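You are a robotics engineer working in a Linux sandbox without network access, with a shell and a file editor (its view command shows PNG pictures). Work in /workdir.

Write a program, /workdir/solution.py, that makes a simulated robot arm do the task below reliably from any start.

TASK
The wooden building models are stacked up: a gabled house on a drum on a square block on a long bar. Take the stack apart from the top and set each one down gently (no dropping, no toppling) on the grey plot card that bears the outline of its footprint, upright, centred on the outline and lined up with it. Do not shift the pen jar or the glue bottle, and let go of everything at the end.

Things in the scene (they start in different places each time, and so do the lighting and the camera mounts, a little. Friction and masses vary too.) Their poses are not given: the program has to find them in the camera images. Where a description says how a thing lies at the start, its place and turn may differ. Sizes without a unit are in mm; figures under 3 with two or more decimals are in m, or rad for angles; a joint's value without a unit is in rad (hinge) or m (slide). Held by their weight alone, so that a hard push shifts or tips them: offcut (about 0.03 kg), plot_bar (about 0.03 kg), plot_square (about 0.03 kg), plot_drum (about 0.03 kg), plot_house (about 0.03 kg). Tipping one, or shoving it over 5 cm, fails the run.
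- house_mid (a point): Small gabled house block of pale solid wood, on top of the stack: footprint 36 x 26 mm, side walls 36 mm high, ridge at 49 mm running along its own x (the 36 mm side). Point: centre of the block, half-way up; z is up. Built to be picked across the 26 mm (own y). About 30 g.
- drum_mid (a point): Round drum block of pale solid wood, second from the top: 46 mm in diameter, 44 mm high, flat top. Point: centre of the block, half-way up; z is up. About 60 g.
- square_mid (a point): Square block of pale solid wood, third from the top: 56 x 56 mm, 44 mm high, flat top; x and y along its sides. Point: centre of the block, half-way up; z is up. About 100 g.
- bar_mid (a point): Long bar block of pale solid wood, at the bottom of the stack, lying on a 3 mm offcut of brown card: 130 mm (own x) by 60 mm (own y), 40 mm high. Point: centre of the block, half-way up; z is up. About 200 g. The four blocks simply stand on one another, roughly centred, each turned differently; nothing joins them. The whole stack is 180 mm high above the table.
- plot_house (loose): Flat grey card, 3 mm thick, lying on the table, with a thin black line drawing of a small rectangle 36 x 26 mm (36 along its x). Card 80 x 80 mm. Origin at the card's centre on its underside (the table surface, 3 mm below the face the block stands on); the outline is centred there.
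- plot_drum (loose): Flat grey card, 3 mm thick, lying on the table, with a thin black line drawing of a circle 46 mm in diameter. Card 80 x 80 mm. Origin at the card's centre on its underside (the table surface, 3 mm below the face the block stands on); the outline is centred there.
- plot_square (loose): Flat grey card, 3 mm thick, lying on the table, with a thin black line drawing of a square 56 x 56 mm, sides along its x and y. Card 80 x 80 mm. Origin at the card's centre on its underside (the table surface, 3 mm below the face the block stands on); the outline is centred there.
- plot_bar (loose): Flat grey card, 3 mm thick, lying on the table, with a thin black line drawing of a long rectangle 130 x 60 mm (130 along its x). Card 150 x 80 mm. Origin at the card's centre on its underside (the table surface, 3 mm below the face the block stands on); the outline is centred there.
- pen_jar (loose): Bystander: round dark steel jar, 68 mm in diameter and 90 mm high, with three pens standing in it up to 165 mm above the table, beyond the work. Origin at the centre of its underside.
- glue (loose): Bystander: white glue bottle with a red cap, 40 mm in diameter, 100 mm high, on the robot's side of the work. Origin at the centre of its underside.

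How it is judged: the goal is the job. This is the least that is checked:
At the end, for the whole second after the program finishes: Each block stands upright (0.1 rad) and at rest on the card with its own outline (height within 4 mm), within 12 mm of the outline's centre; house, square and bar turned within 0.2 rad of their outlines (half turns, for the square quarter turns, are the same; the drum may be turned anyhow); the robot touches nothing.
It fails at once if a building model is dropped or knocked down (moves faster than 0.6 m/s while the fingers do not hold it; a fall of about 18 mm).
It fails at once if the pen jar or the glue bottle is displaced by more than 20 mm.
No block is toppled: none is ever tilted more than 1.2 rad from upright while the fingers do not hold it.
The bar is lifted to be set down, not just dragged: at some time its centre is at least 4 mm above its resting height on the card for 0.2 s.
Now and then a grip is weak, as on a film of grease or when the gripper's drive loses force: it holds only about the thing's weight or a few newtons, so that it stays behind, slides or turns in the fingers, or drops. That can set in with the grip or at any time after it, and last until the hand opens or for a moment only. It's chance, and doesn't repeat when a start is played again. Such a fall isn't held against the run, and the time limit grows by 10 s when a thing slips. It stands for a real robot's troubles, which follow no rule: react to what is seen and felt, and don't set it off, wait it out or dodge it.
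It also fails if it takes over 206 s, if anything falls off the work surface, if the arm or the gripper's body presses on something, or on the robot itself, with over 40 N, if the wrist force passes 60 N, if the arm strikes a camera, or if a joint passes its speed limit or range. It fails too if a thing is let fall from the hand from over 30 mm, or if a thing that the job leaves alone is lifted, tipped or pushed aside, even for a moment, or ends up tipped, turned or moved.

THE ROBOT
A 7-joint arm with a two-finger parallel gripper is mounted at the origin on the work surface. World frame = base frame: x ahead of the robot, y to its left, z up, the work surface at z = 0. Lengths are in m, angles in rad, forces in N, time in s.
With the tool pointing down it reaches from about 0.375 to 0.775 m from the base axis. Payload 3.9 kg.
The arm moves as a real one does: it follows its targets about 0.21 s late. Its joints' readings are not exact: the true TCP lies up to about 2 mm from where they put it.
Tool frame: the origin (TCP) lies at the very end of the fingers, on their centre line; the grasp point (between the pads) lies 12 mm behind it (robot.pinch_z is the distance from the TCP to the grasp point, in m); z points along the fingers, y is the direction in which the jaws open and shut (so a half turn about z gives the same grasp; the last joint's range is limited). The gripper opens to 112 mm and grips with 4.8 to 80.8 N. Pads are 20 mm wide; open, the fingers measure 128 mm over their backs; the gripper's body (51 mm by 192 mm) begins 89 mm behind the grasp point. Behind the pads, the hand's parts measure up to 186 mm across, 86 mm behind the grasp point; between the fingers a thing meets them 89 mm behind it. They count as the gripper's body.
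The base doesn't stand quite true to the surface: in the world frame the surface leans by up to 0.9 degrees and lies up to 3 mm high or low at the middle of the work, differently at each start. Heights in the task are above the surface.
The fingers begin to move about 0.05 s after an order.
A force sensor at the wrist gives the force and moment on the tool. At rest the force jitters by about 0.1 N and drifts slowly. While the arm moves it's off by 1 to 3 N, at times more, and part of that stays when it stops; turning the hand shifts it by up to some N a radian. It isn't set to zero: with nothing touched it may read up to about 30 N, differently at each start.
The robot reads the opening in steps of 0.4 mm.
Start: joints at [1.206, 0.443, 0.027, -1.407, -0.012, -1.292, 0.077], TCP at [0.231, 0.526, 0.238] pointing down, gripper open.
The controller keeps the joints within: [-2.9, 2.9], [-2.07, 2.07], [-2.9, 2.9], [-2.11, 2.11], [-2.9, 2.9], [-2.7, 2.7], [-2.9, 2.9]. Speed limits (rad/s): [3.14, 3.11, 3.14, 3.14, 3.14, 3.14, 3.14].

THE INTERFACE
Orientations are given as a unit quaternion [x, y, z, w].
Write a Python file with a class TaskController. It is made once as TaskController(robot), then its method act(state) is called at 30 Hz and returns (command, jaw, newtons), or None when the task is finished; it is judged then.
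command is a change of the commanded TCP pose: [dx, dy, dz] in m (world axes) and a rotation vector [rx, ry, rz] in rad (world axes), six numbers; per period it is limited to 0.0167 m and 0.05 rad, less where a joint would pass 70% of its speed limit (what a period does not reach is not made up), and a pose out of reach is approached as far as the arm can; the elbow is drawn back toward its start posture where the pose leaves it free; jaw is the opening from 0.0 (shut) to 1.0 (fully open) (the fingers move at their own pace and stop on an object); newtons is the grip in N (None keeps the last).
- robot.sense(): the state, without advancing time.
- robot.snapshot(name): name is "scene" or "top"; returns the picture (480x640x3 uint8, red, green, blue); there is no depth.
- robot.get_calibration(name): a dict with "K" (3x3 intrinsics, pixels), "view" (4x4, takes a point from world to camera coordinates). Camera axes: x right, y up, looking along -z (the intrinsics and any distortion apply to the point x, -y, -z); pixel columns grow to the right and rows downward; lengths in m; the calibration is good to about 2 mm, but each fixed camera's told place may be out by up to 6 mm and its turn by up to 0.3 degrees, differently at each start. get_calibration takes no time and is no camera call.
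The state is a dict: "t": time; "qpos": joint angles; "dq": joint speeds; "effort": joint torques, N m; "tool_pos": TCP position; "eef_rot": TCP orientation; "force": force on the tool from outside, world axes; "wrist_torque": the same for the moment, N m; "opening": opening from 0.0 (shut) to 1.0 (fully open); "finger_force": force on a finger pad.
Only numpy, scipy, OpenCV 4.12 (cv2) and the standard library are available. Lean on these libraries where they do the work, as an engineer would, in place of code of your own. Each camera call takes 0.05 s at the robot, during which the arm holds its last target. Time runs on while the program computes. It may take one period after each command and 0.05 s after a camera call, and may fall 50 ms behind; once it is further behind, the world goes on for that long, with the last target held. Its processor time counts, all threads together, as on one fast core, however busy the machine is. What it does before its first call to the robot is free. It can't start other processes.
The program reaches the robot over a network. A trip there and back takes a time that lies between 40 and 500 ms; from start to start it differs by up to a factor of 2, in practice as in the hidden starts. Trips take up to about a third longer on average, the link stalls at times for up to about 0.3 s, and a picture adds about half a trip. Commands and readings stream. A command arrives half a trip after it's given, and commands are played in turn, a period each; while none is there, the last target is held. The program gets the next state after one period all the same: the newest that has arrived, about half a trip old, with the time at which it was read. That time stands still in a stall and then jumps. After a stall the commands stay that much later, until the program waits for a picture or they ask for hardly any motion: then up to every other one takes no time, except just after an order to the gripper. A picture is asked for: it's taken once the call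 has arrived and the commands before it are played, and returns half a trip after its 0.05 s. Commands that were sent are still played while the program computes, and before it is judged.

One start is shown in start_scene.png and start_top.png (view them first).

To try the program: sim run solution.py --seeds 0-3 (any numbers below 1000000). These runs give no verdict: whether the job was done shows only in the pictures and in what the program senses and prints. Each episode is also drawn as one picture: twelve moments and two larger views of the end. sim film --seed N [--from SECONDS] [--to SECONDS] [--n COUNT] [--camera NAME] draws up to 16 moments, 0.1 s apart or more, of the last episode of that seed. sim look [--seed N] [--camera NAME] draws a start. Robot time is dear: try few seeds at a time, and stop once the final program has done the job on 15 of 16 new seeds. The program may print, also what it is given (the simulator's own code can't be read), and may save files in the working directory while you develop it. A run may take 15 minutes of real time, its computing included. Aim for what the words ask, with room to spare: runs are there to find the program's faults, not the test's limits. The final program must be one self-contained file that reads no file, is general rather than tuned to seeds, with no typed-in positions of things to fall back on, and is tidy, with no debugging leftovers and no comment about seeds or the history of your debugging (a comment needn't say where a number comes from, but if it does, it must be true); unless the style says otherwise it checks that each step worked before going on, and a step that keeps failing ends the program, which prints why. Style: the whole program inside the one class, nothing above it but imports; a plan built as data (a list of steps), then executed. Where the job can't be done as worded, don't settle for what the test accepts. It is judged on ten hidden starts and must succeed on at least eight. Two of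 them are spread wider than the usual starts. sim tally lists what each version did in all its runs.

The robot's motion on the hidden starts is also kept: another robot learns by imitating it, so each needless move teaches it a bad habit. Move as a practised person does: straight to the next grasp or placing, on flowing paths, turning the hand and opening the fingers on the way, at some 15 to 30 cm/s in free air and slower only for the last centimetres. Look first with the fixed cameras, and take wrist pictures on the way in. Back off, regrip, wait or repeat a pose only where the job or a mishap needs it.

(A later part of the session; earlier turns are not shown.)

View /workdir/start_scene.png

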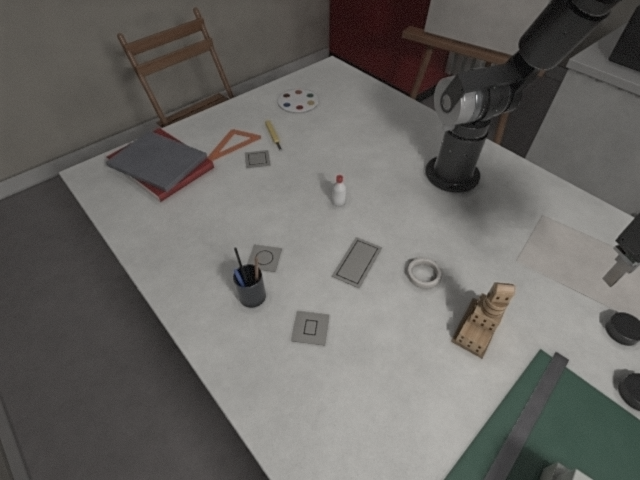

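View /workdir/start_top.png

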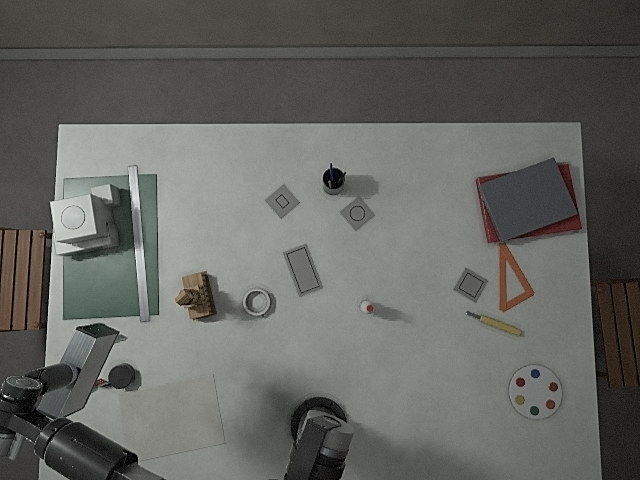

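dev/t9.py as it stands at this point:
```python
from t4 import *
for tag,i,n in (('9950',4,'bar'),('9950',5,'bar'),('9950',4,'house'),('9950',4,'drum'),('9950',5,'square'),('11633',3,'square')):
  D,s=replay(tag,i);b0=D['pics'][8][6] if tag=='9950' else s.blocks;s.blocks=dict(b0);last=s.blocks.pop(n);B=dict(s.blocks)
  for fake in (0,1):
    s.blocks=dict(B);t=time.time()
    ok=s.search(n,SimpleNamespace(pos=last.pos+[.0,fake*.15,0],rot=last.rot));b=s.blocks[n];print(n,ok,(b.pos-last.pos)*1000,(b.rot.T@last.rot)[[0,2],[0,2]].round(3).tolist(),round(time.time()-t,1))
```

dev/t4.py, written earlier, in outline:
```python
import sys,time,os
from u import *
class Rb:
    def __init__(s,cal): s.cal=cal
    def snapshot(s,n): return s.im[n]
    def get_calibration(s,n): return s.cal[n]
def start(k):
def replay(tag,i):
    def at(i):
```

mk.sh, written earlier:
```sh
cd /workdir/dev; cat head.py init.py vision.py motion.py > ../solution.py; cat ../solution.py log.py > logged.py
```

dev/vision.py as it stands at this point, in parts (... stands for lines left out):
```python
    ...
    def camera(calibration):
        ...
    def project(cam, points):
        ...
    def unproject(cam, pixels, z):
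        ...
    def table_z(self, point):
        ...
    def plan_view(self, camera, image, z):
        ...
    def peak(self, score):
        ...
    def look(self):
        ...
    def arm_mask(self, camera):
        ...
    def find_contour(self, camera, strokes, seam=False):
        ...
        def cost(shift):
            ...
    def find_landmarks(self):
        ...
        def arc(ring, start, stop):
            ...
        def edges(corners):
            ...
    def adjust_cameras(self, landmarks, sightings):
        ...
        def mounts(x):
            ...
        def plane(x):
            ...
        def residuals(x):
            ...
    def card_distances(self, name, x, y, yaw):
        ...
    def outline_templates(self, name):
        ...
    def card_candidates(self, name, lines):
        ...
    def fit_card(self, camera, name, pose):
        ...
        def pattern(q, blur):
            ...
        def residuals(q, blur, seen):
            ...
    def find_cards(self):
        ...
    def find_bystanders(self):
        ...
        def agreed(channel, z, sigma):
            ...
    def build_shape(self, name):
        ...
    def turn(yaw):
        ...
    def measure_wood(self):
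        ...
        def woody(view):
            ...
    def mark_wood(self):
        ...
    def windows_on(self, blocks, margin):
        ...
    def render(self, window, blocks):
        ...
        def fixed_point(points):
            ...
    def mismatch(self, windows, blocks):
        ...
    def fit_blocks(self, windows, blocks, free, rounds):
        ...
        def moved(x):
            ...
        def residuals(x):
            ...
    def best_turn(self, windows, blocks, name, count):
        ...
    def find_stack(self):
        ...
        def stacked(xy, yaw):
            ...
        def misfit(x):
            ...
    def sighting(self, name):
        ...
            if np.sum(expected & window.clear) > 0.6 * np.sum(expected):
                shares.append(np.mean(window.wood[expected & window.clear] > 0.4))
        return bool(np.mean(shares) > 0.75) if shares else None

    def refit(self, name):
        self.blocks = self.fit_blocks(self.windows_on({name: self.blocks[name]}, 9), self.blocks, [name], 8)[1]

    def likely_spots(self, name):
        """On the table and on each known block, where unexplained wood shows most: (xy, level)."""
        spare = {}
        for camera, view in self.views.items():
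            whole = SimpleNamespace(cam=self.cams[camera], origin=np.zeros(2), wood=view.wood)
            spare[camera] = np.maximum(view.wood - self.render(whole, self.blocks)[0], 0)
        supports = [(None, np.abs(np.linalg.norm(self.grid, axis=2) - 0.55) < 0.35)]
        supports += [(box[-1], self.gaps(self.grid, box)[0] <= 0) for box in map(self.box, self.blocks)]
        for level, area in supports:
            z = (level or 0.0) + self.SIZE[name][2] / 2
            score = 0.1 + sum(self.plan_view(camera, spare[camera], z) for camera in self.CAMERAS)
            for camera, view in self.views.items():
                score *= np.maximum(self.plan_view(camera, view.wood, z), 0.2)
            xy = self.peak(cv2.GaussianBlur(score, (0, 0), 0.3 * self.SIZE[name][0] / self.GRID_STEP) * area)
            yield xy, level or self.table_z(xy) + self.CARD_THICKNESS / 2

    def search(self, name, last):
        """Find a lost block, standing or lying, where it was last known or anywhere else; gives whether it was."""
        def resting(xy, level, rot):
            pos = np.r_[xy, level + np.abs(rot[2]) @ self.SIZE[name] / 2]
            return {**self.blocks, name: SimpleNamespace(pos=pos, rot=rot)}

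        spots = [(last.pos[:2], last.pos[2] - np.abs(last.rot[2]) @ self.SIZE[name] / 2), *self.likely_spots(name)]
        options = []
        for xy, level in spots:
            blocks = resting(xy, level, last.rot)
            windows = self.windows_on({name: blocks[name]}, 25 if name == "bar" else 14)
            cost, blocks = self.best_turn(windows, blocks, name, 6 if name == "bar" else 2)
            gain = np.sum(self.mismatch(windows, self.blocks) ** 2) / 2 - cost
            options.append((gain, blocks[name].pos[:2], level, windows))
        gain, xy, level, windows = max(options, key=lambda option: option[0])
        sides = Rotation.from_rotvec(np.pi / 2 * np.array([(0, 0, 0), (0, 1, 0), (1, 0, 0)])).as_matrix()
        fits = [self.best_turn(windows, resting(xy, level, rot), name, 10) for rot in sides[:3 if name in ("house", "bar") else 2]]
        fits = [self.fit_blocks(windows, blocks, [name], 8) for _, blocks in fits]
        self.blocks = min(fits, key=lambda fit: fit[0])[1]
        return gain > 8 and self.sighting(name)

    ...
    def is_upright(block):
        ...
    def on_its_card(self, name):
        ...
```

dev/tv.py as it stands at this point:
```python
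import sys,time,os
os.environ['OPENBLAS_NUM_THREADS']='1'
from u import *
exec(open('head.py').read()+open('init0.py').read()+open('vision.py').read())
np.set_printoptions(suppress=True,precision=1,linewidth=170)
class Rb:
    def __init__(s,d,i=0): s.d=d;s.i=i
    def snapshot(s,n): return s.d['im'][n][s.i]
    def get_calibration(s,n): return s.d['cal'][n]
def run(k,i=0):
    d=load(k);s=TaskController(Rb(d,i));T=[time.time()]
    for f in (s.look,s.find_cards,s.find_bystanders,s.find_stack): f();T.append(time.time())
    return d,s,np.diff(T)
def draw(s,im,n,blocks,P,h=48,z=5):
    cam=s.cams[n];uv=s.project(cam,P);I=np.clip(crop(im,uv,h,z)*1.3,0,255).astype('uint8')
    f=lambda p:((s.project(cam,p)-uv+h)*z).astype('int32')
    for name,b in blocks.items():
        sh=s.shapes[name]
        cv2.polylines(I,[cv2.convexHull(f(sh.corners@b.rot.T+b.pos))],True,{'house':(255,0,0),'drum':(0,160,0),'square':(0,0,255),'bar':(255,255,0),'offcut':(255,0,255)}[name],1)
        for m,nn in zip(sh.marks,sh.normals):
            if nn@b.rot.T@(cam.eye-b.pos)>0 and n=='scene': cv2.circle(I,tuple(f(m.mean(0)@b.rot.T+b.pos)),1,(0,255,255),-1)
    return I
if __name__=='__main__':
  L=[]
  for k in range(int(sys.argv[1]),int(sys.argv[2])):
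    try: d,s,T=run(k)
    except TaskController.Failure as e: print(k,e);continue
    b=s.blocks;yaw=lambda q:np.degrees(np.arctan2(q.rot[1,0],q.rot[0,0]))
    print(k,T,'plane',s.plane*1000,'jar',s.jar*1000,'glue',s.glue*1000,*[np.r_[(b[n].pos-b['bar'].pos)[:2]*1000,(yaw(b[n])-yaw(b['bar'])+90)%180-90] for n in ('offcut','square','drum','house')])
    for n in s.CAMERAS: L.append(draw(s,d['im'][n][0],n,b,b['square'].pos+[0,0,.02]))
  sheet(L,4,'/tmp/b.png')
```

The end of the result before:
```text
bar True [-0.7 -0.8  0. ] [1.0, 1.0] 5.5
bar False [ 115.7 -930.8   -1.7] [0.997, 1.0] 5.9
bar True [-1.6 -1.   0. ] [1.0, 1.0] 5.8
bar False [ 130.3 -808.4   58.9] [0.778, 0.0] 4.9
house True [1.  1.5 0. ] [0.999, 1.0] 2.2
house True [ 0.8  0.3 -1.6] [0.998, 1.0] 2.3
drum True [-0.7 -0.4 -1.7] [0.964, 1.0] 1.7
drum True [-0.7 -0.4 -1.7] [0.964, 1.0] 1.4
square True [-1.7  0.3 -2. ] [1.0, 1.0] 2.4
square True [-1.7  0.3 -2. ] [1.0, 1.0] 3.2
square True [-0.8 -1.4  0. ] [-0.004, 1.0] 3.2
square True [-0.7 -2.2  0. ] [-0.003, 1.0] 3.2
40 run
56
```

```bash
cd /workdir/dev; python3 - <<'E'
t=open('vision.py').read()
a=t.index("    def likely_spots");b=t.index("    def search")
t=t[:a]+'''    def likely_spots(self, name):
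        """Where unexplained wood shows most, twice on the table and once on each known block: (xy, level)."""
        solid = {other: block for other, block in self.blocks.items() if other != "offcut"}
        spare = {}
        for camera, view in self.views.items():
            whole = SimpleNamespace(cam=self.cams[camera], origin=np.zeros(2), wood=view.wood)
            spare[camera] = np.maximum(view.wood - self.render(whole, solid)[0], 0)

        def best(level, area):
            z = level + self.SIZE[name][2] / 2
            score = sum(self.plan_view(camera, spare[camera], z) for camera in self.CAMERAS)
            for camera, view in self.views.items():
                score *= np.maximum(self.plan_view(camera, view.wood, z), 0.2)
            return self.peak(cv2.GaussianBlur(score, (0, 0), 0.3 * self.SIZE[name][0] / self.GRID_STEP) * area)

        table = np.abs(np.linalg.norm(self.grid, axis=2) - 0.55) < 0.35
        for _ in range(2):
            xy = best(0.0, table)
            table &= np.linalg.norm(self.grid[..., :2] - xy, axis=2) > 0.08
            yield xy, self.table_z(xy) + self.CARD_THICKNESS / 2
        for box in map(self.box, solid):
            yield best(box[-1], self.gaps(self.grid, box)[0] <= 0), box[-1]

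'''+t[b:]
open('vision.py','w').write(t)
E
sh mk.sh; python3 t9.py | head -4; cat > t10.py <<'E'
import os;os.environ['OPENBLAS_NUM_THREADS']='1'
from t4 import *
import tv
from multiprocessing import Pool
def one(k):
    try:
        d,s=start(k);M=[];fc=s.fit_card
        s.find_cards();s.find_bystanders();s.find_stack()
    except TaskController.Failure as e: return '%d FAIL %s'%(k,e),None
    b=s.blocks;ims=[tv.draw(s,d['im'][n][0],n,b,b['square'].pos+[0,0,.02],40,4) for n in s.CAMERAS]
    I=d['im']['top'][0].copy();c=s.cams['top'];I=cv2.resize(I,None,fx=2,fy=2,interpolation=cv2.INTER_CUBIC);f=lambda p:(s.project(c,p)*2+.5).round().astype('int32')
    for n,cd in s.cards.items():
        q=np.array([(1,1,0),(1,-1,0),(-1,-1,0),(-1,1,0)])*s.SIZE[n]/2@s.turn(cd.yaw).T+cd.pos
        cv2.polylines(I,[f(q)],True,{'house':(255,0,0),'drum':(0,160,0),'square':(0,0,255),'bar':(255,255,0)}[n])
    cv2.circle(I,tuple(f(np.r_[s.jar,.09]).tolist()),31,(255,0,255));cv2.circle(I,tuple(f(np.r_[s.glue,.09]).tolist()),14,(255,0,255))
    o='%d r %.2f off %.0f '%(k,np.hypot(*b['bar'].pos[:2]),max(np.linalg.norm((b[x].pos-b[y].pos)[:2])*1000 for x,y in zip(s.ORDER,s.ORDER[1:])))
    for n in s.ORDER:
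        g=s.grasp=s.choose_grasp(n);op=g.width+s.JAW_SLACK;o+='| %s c%.1f t%.0f '%(n[0],g.cost,np.degrees(g.pick[4]))
        for goal,held in((g.pick,None),(g.place,n)):
            s.held=held;p=s.route(goal,op);pts=s.hand_points(op)
            if held: pts=np.vstack([pts,g.load])
            cl=np.array([pts@s.hand_rotation(q).T+q[:3] for q in p[::2]]);bx=s.obstacles(n)[:2]
            o+='%d/%.0f '%(min(min(np.maximum(*s.gaps(cl,x)).min() for x in bx)*1000,99),s.overreach(p)*1000);s.pose=goal
        s.held=None;s.blocks[n]=g.result
    return o,(ims,cv2.resize(I[250:730,240:1040],(640,384),interpolation=cv2.INTER_AREA))
if __name__=='__main__':
    R=Pool(4).map(one,range(56))
    for o,_ in R: print(o)
    R=[r[1] for r in R[16:] if r[1]]
    for j in range(2):
        sheet([i for r in R[j*20:j*20+20] for i in r[0]],8,'/tmp/s%d.png'%j);sheet([r[1] for r in R[j*20:j*20+20]],4,'/tmp/c%d.png'%j)
E
python3 t10.py
```

```text
bar True [-2.  -0.9 -2. ] [1.0, 1.0] 5.6
bar True [-2.  -0.9 -2. ] [1.0, 1.0] 7.5
bar True [-2.5 -1.1 -2. ] [1.0, 1.0] 7.4
bar True [-2.5 -1.1 -2. ] [1.0, 1.0] 7.7
0 r 0.62 off 4 | h c0.7 t0 99/0 99/0 | d c0.2 t0 99/0 68/0 | s c0.5 t0 72/0 99/0 | b c1.4 t0 99/0 69/0 
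1 r 0.45 off 5 | h c1.0 t0 99/0 99/0 | d c0.9 t0 92/0 46/0 | s c0.9 t0 48/0 99/0 | b c5.0 t36 74/0 16/0 
2 r 0.56 off 2 | h c1.0 t0 99/0 36/0 | d c0.3 t0 29/0 42/0 | s c0.3 t0 29/0 99/0 | b c0.3 t0 99/0 41/0 
3 r 0.62 off 2 | h c1.3 t0 99/0 87/0 | d c0.2 t0 99/0 99/0 | s c0.6 t0 96/0 99/0 | b c0.4 t0 99/0 59/0 
4 r 0.71 off 2 | h c1.2 t0 80/0 82/0 | d c0.2 t0 34/0 27/0 | s c0.7 t0 35/0 64/0 | b c0.6 t0 60/0 48/0 
5 r 0.68 off 4 | h c0.8 t0 99/0 50/0 | d c0.5 t0 53/0 99/0 | s c0.7 t0 99/0 92/0 | b c0.9 t0 99/0 38/0 
6 r 0.53 off 3 | h c1.2 t12 99/0 31/0 | d c0.3 t0 28/0 99/0 | s c0.4 t0 99/0 99/0 | b c1.1 t0 99/0 78/0 
7 r 0.46 off 1 | h c0.5 t0 99/0 40/0 | d c0.2 t0 37/0 90/0 | s c0.5 t0 90/0 99/0 | b c0.7 t0 99/0 99/0 
8 r 0.45 off 2 | h c1.4 t-12 99/0 48/0 | d c0.2 t0 48/0 99/0 | s c0.4 t0 99/0 99/0 | b c0.5 t0 99/0 56/0 
9 r 0.59 off 4 | h c1.0 t0 79/0 77/0 | d c0.2 t0 62/0 62/0 | s c0.5 t0 83/0 79/0 | b c0.4 t0 62/0 39/0 
10 r 0.65 off 3 | h c1.5 t0 99/0 58/0 | d c0.8 t0 50/0 62/0 | s c0.5 t0 74/0 40/0 | b c0.4 t0 40/0 52/0 
11 r 0.58 off 2 | h c1.1 t0 91/0 91/0 | d c0.2 t0 52/0 52/0 | s c0.5 t0 59/0 76/0 | b c0.5 t0 65/0 36/0 
12 r 0.60 off 3 | h c0.6 t0 99/0 99/0 | d c0.2 t0 99/0 72/0 | s c0.8 t0 83/0 25/0 | b c0.4 t0 31/0 99/0 
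13 r 0.46 off 2 | h c1.5 t0 99/0 40/0 | d c0.2 t0 40/0 99/0 | s c0.8 t0 99/0 99/0 | b c0.7 t0 99/0 38/0 
14 r 0.56 off 3 | h c0.7 t0 99/0 99/0 | d c0.2 t0 99/0 99/0 | s c0.8 t0 77/0 16/0 | b c0.8 t0 14/0 93/0 
15 r 0.60 off 2 | h c1.1 t0 99/0 38/0 | d c0.3 t0 29/0 99/0 | s c0.6 t0 96/0 47/0 | b c0.8 t0 49/0 99/0 
16 r 0.58 off 4 | h c1.0 t0 99/0 77/0 | d c0.2 t0 90/0 99/0 | s c0.6 t0 94/0 61/0 | b c2.0 t12 44/0 20/0 
17 r 0.58 off 2 | h c1.1 t0 99/0 99/0 | d c0.1 t0 99/0 85/0 | s c0.5 t0 83/0 89/0 | b c1.1 t0 60/0 54/0 
18 r 0.42 off 5 | h c1.1 t0 99/0 99/0 | d c1.0 t0 99/0 37/0 | s c0.6 t0 27/0 70/0 | b c1.6 t-12 76/0 60/0 
19 r 0.43 off 3 | h c0.4 t0 95/0 95/0 | d c0.1 t0 79/0 79/0 | s c0.2 t0 54/0 53/0 | b c0.6 t0 63/0 26/0 
20 r 0.61 off 3 | h c1.4 t0 92/0 13/0 | d c0.1 t0 13/0 34/0 | s c0.7 t0 50/0 27/0 | b c1.4 t-12 25/0 23/0 
21 r 0.55 off 2 | h c0.7 t0 99/0 99/0 | d c0.2 t0 99/0 55/0 | s c0.6 t0 72/0 27/0 | b c0.4 t0 27/0 91/0 
22 r 0.57 off 2 | h c1.4 t0 99/0 60/0 | d c0.1 t0 94/0 96/0 | s c0.5 t0 96/0 28/0 | b c0.7 t0 28/0 99/0 
23 r 0.49 off 4 | h c1.6 t0 99/0 58/0 | d c0.7 t0 64/0 37/0 | s c0.7 t0 29/0 83/0 | b c0.6 t0 82/0 99/0 
24 r 0.69 off 3 | h c1.3 t0 73/0 78/0 | d c0.2 t0 72/0 33/0 | s c0.8 t0 13/0 13/0 | b c0.5 t0 15/0 15/0 
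25 r 0.58 off 2 | h c0.9 t0 99/0 32/0 | d c0.5 t0 30/0 23/0 | s c0.7 t0 23/0 38/0 | b c1.3 t0 42/0 41/0 
26 r 0.62 off 3 | h c0.9 t0 99/0 99/0 | d c0.2 t0 99/0 51/0 | s c0.2 t0 51/0 16/0 | b c0.8 t0 14/0 32/1 
27 r 0.47 off 3 | h c1.1 t0 73/0 73/0 | d c0.4 t0 65/0 65/0 | s c0.6 t0 69/0 28/0 | b c0.8 t0 29/0 38/0 
28 r 0.56 off 1 | h c1.2 t0 74/0 43/0 | d c0.3 t0 39/0 40/0 | s c0.7 t0 28/0 55/0 | b c0.6 t0 49/0 29/0 
29 r 0.52 off 3 | h c1.1 t0 99/0 99/0 | d c0.3 t0 99/0 90/0 | s c0.8 t0 89/0 89/0 | b c0.3 t0 91/0 48/0 
30 r 0.62 off 4 | h c0.7 t0 99/0 99/0 | d c0.2 t0 99/0 50/0 | s c0.5 t0 50/0 99/0 | b c0.3 t0 99/0 99/0 
31 r 0.66 off 4 | h c0.9 t0 99/0 99/0 | d c0.2 t0 99/0 66/0 | s c0.4 t0 66/0 17/0 | b c0.6 t0 15/0 85/0 
32 r 0.69 off 3 | h c1.2 t0 99/0 36/0 | d c0.8 t0 32/0 14/0 | s c0.9 t0 14/0 99/0 | b c0.6 t0 99/0 66/0 
33 FAIL the house's card is not to be seen
34 r 0.57 off 3 | h c1.1 t0 99/0 99/0 | d c0.6 t0 84/0 84/0 | s c0.7 t0 84/0 57/0 | b c0.7 t0 61/0 37/0 
35 r 0.52 off 3 | h c1.4 t0 99/0 60/0 | d c0.7 t0 46/0 92/0 | s c0.6 t0 99/0 99/0 | b c0.3 t0 99/0 74/0 
36 r 0.62 off 3 | h c1.4 t0 99/0 61/0 | d c0.2 t0 73/0 21/0 | s c0.5 t0 21/0 99/0 | b c0.8 t0 99/0 38/0 
37 r 0.52 off 3 | h c1.1 t0 99/0 43/0 | d c0.3 t0 43/0 96/0 | s c0.5 t0 99/0 99/0 | b c0.6 t0 99/0 99/0 
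38 r 0.59 off 3 | h c1.3 t0 99/0 83/0 | d c0.3 t0 72/0 99/0 | s c0.7 t0 99/0 63/0 | b c0.9 t0 99/0 99/0 
39 r 0.68 off 3 | h c0.6 t0 99/0 54/0 | d c0.2 t0 57/0 88/0 | s c0.8 t-12 61/0 38/0 | b c0.1 t0 39/0 47/0 
40 r 0.56 off 5 | h c0.8 t0 65/0 62/0 | d c0.8 t0 55/0 56/0 | s c1.0 t0 53/0 53/0 | b c0.6 t0 16/0 16/0 
41 r 0.55 off 5 | h c0.6 t0 99/0 99/0 | d c0.2 t0 99/0 99/0 | s c0.6 t0 99/0 44/0 | b c0.3 t0 41/0 88/0 
42 r 0.58 off 2 | h c0.3 t0 99/0 99/0 | d c0.3 t0 99/0 47/0 | s c0.8 t0 41/0 99/0 | b c1.1 t0 99/0 95/0 
43 r 0.50 off 3 | h c1.0 t0 61/0 61/0 | d c0.4 t0 66/0 47/0 | s c0.7 t0 57/0 48/0 | b c0.6 t0 54/0 35/0 
44 r 0.43 off 5 | h c0.5 t0 59/0 59/0 | d c0.3 t0 35/0 34/0 | s c0.4 t0 25/0 24/0 | b c0.6 t0 14/0 14/0 
45 r 0.69 off 3 | h c1.1 t0 99/0 68/0 | d c0.6 t0 63/0 34/0 | s c0.7 t0 28/0 79/0 | b c0.9 t0 74/0 67/0 
46 r 0.49 off 5 | h c1.2 t0 99/0 99/0 | d c0.2 t0 99/0 81/0 | s c0.9 t0 57/0 55/0 | b c0.3 t0 56/0 26/0 
47 r 0.68 off 2 | h c0.8 t0 79/0 77/0 | d c0.2 t0 33/0 33/0 | s c0.4 t0 28/0 28/0 | b c0.8 t0 26/0 31/0 
48 r 0.58 off 2 | h c0.5 t0 99/0 99/0 | d c0.6 t0 99/0 39/0 | s c0.5 t0 29/0 82/0 | b c0.2 t0 82/0 99/0 
49 r 0.72 off 4 | h c0.5 t0 54/0 77/0 | d c0.3 t0 33/0 33/0 | s c0.8 t0 9/0 7/0 | b c0.2 t0 7/0 27/0 
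50 r 0.63 off 5 | h c1.4 t0 76/0 76/0 | d c0.2 t0 94/0 99/0 | s c0.6 t0 67/0 68/0 | b c0.9 t0 70/0 58/0 
51 r 0.68 off 1 | h c0.5 t0 99/0 99/0 | d c0.1 t0 99/0 99/0 | s c0.5 t0 99/0 57/0 | b c0.5 t0 56/0 76/0 
52 r 0.65 off 2 | h c1.1 t0 99/0 27/0 | d c0.9 t0 26/0 97/0 | s c0.7 t0 57/0 57/0 | b c0.8 t0 71/0 51/0 
53 r 0.60 off 6 | h c1.0 t0 99/0 14/0 | d c0.1 t0 14/0 68/0 | s c0.2 t0 70/0 70/0 | b c5.8 t36 82/11 12/11 
54 r 0.62 off 3 | h c0.7 t0 99/0 56/0 | d c0.1 t0 60/0 40/0 | s c0.3 t0 40/0 99/0 | b c0.8 t0 99/0 42/0 
55 r 0.66 off 5 | h c0.6 t0 99/0 75/0 | d c0.2 t0 84/0 83/0 | s c0.5 t0 58/0 99/0 | b c1.2 t0 99/0 47/0
```

View /tmp/c1.png

View /tmp/s0.png

```bash
cd /workdir/dev; cat > t11.py <<'E'
from t4 import *
d,s=start(33);fc=s.fit_card
def w(c,n,p):
    r=fc(c,n,p);print(c,n,p*1000,r[0]*1000,round(r[1],2));return r
s.fit_card=w
try:s.find_cards()
except Exception as e:print(e)
L=[cv2.resize(d['im'][n][0],None,fx=1.5,fy=1.5,interpolation=cv2.INTER_CUBIC) for n in s.CAMERAS];sheet(L,2,'/tmp/a.png')
L=[];M=[]
for k in range(56):
    d,s=start(k);fc=s.fit_card;m={}
    def w(c,n,p,fc=fc):
        r=fc(c,n,p);m.setdefault((c,n),[]).append(round(float(r[1]),2));return r
    s.fit_card=w
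    try: s.find_cards()
    except Exception: continue
    M.append([max(m['top',n]) for n in s.ORDER]);
    if any(len(m['top',n])>1 and sorted(m['top',n])[-2]>.35 for n in s.ORDER) or min(M[-1])<.62: print(k,[(m['top',n],m['scene',n]) for n in s.ORDER])
    if k<24:
      s.find_bystanders();c=s.cams['top'];uv=s.project(c,np.r_[s.jar,.16]);J=np.clip(crop(d['im']['top'][0],uv,24,5)*1.5,0,255).astype('uint8');a=np.linspace(0,6.28,40)
      cv2.polylines(J,[((s.project(c,np.c_[s.jar[0]+.045*np.cos(a),s.jar[1]+.045*np.sin(a),.165+0*a])-uv+24)*5).astype('int32')],True,(255,0,0));L.append(J)
sheet(L,8,'/tmp/b.png')
E
python3 t11.py
```

View /tmp/a.png

View /tmp/b.png

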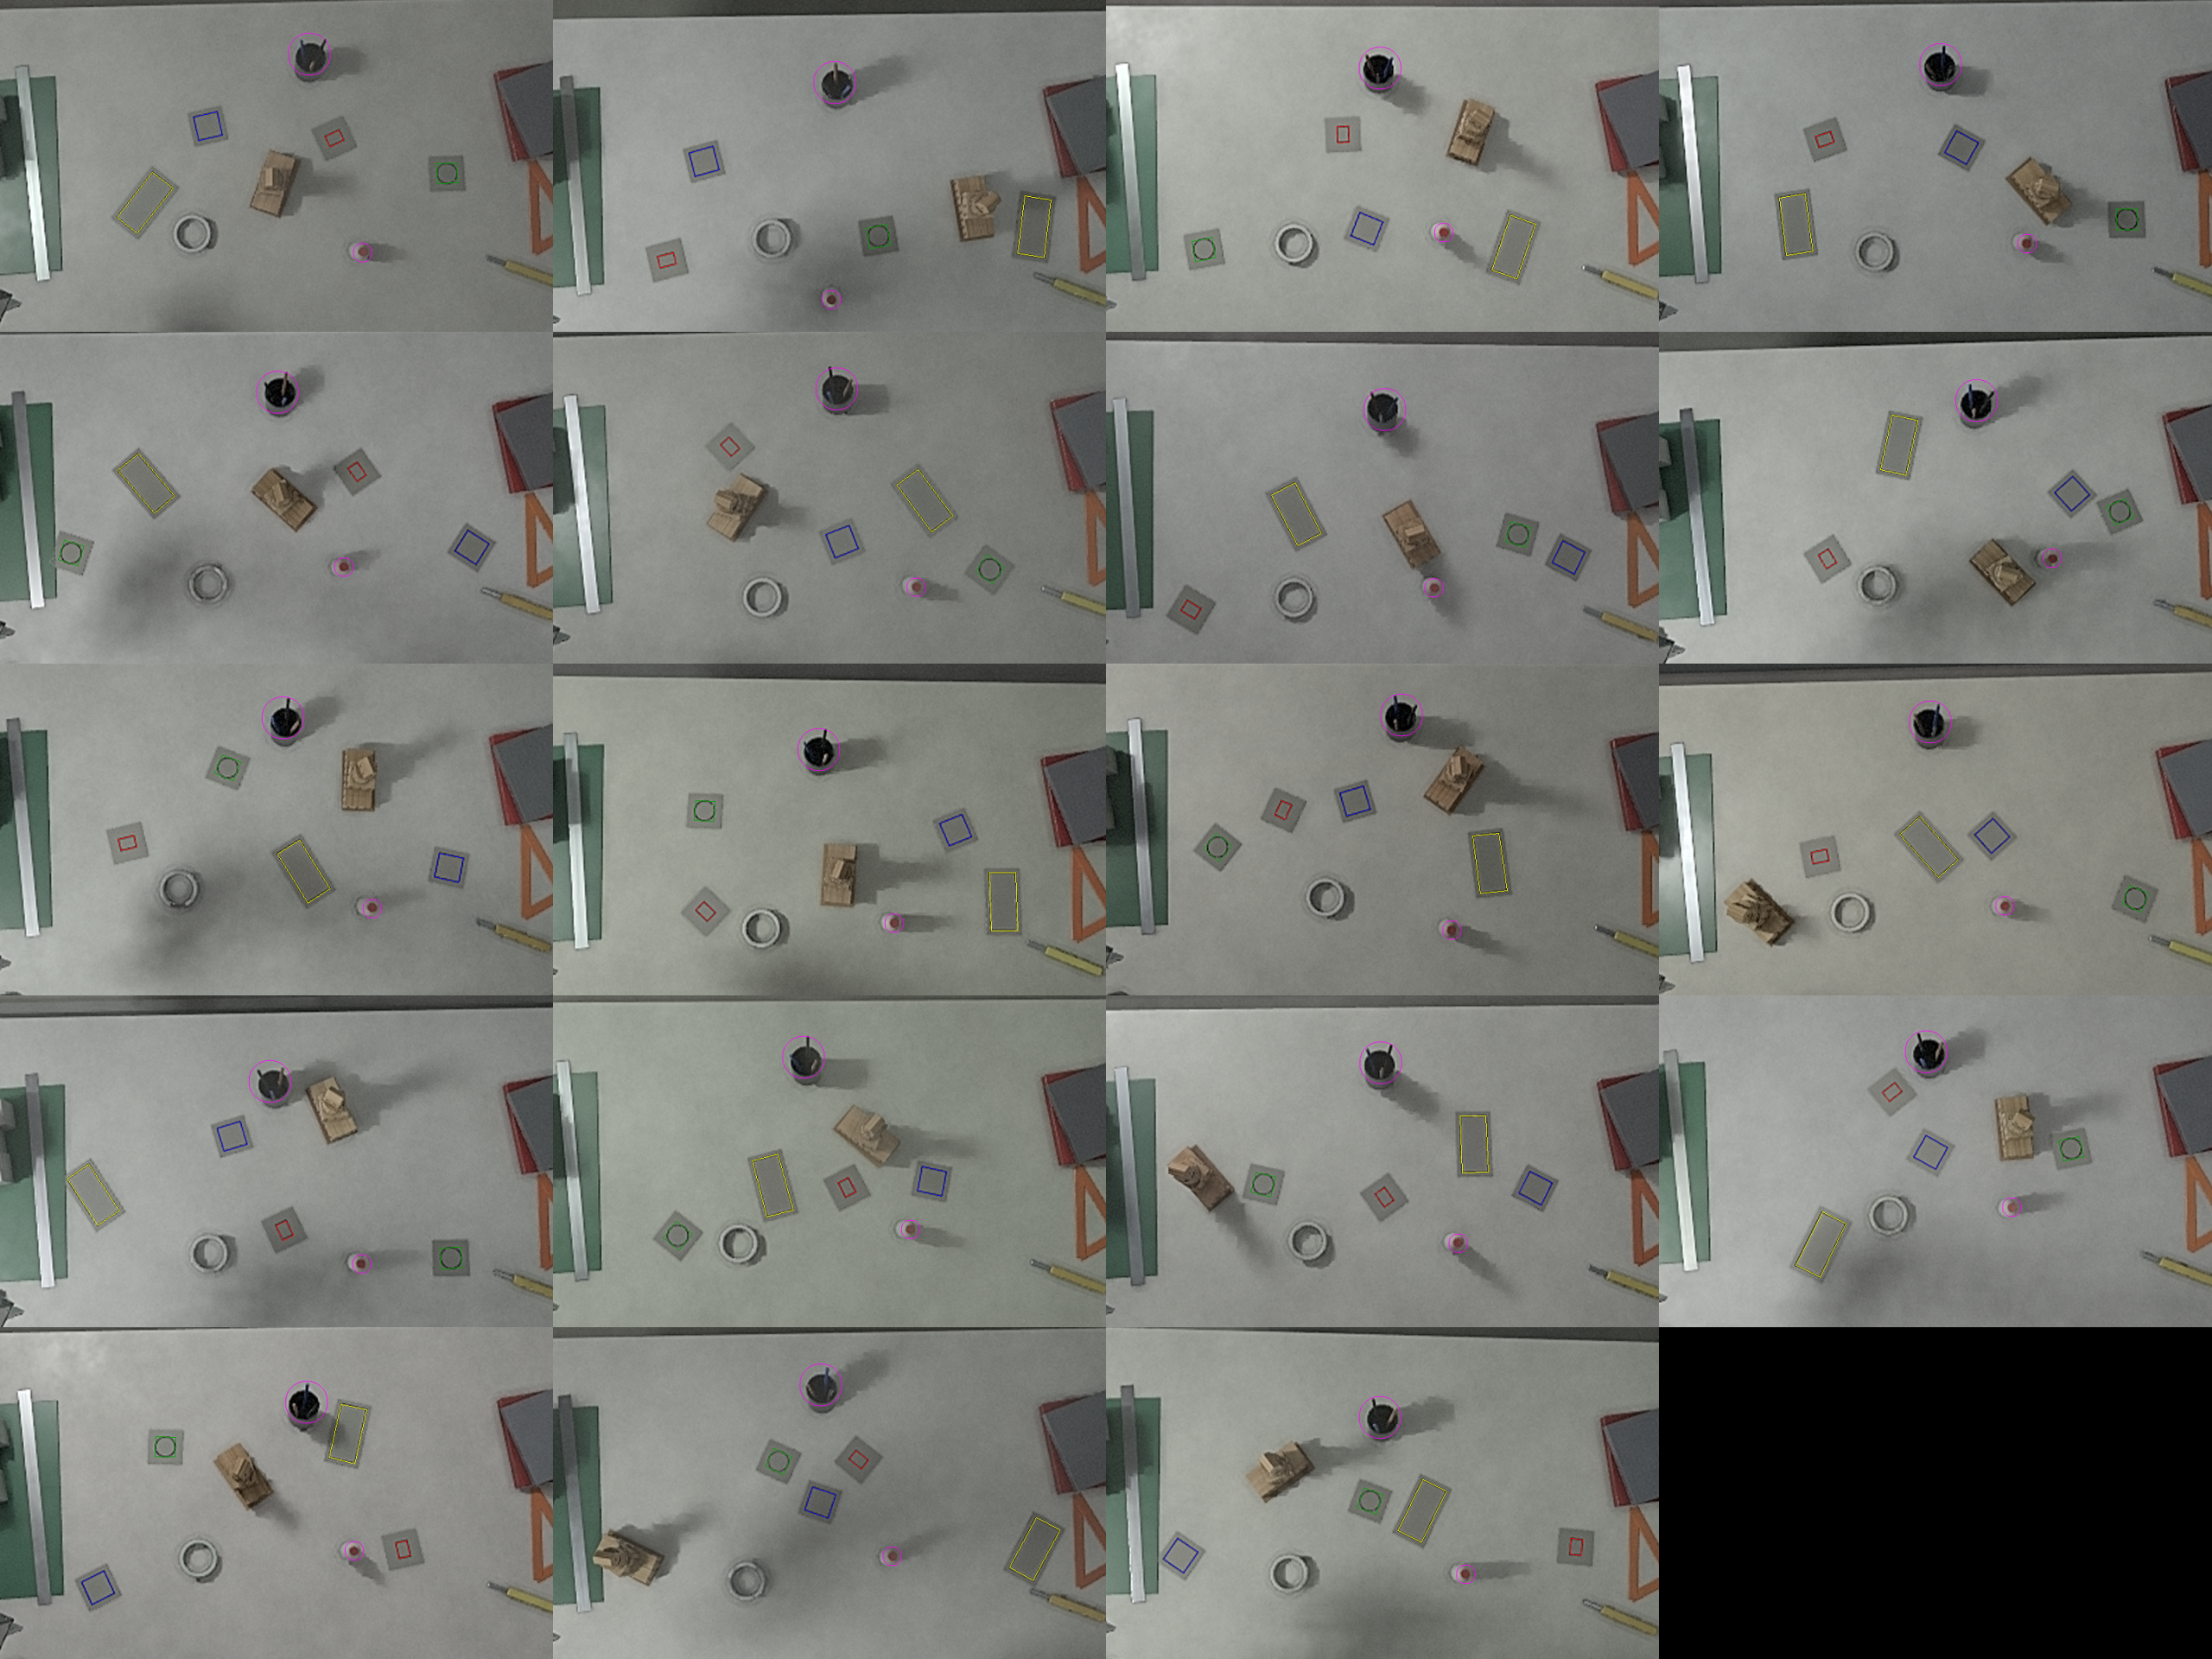

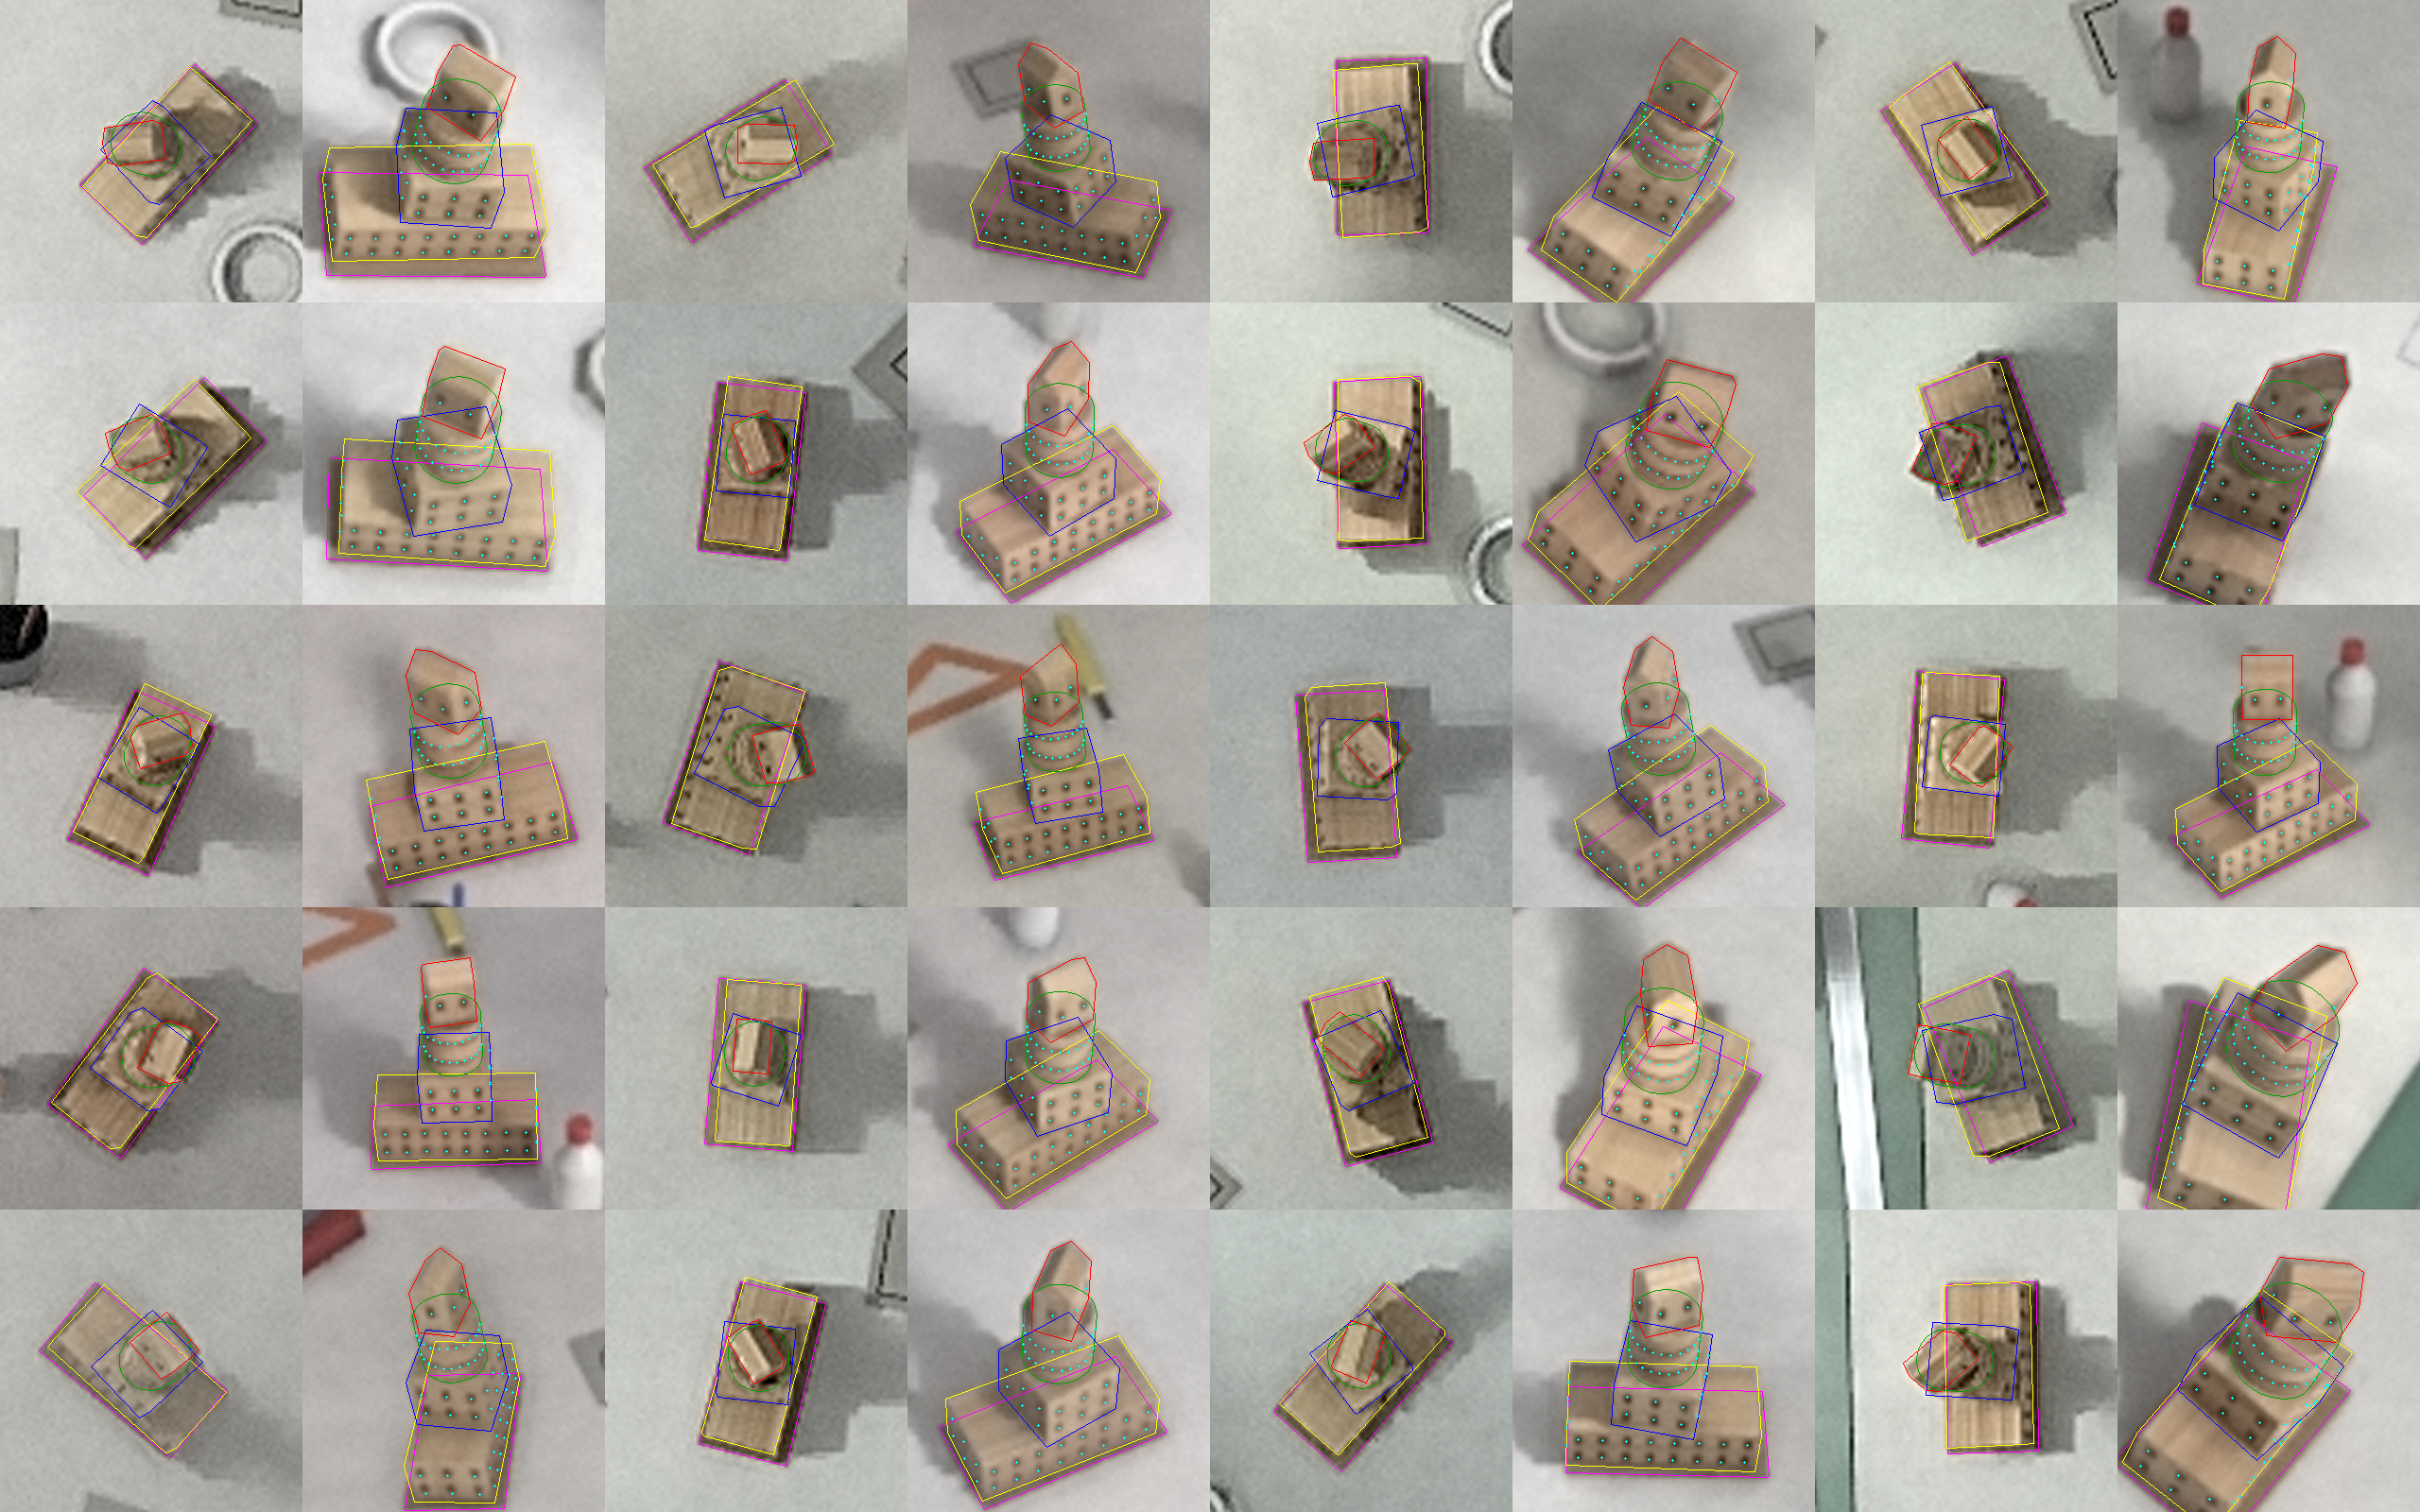

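```text
top house [553.   48.  314.2] [570.4  54.8 412.3] 0.24
scene house [570.4  54.8 412.3] [570.   58.2 321.7] 0.28
the house's card is not to be seen
4 [([0.9], [0.85]), ([0.87], [0.97]), ([0.81, 0.54, 0.51], [0.92, 0.65, 0.51]), ([0.93], [0.92])]
10 [([0.88], [0.51]), ([0.86], [0.95]), ([0.87, 0.49], [0.93, 0.57]), ([0.89], [0.97])]
11 [([0.85], [0.96]), ([0.86], [0.94]), ([0.74, 0.46], [0.94, 0.53]), ([0.9], [0.98])]
12 [([0.84], [0.93]), ([0.83], [0.96]), ([0.82, 0.54, 0.56], [0.95, 0.47, 0.56]), ([0.92], [0.89])]
13 [([0.72], [0.92]), ([0.84], [0.89]), ([0.87, 0.58, 0.52], [0.97, 0.56, 0.5]), ([0.93], [0.96])]
24 [([0.87], [0.94]), ([0.87], [0.96]), ([0.63, 0.41, 0.54], [0.89, 0.59, 0.52]), ([0.79], [0.96])]
25 [([0.91], [0.86]), ([0.88], [0.85]), ([0.7, 0.51, 0.57], [0.95, 0.58, 0.48]), ([0.89], [0.96])]
27 [([0.83], [0.92]), ([0.85], [0.94]), ([0.8, 0.49, 0.48], [0.96, 0.53, 0.48]), ([0.92], [0.87])]
35 [([0.84], [0.8]), ([0.85], [0.95]), ([0.84, 0.57], [0.96, 0.51]), ([0.91], [0.86])]
42 [([0.9, 0.59], [0.96, -0.09]), ([0.88], [0.88]), ([0.91], [0.95]), ([0.92], [0.95])]
49 [([0.8], [0.91]), ([0.84], [0.73]), ([0.84, 0.53], [0.96, 0.43]), ([0.87], [0.95])]
```

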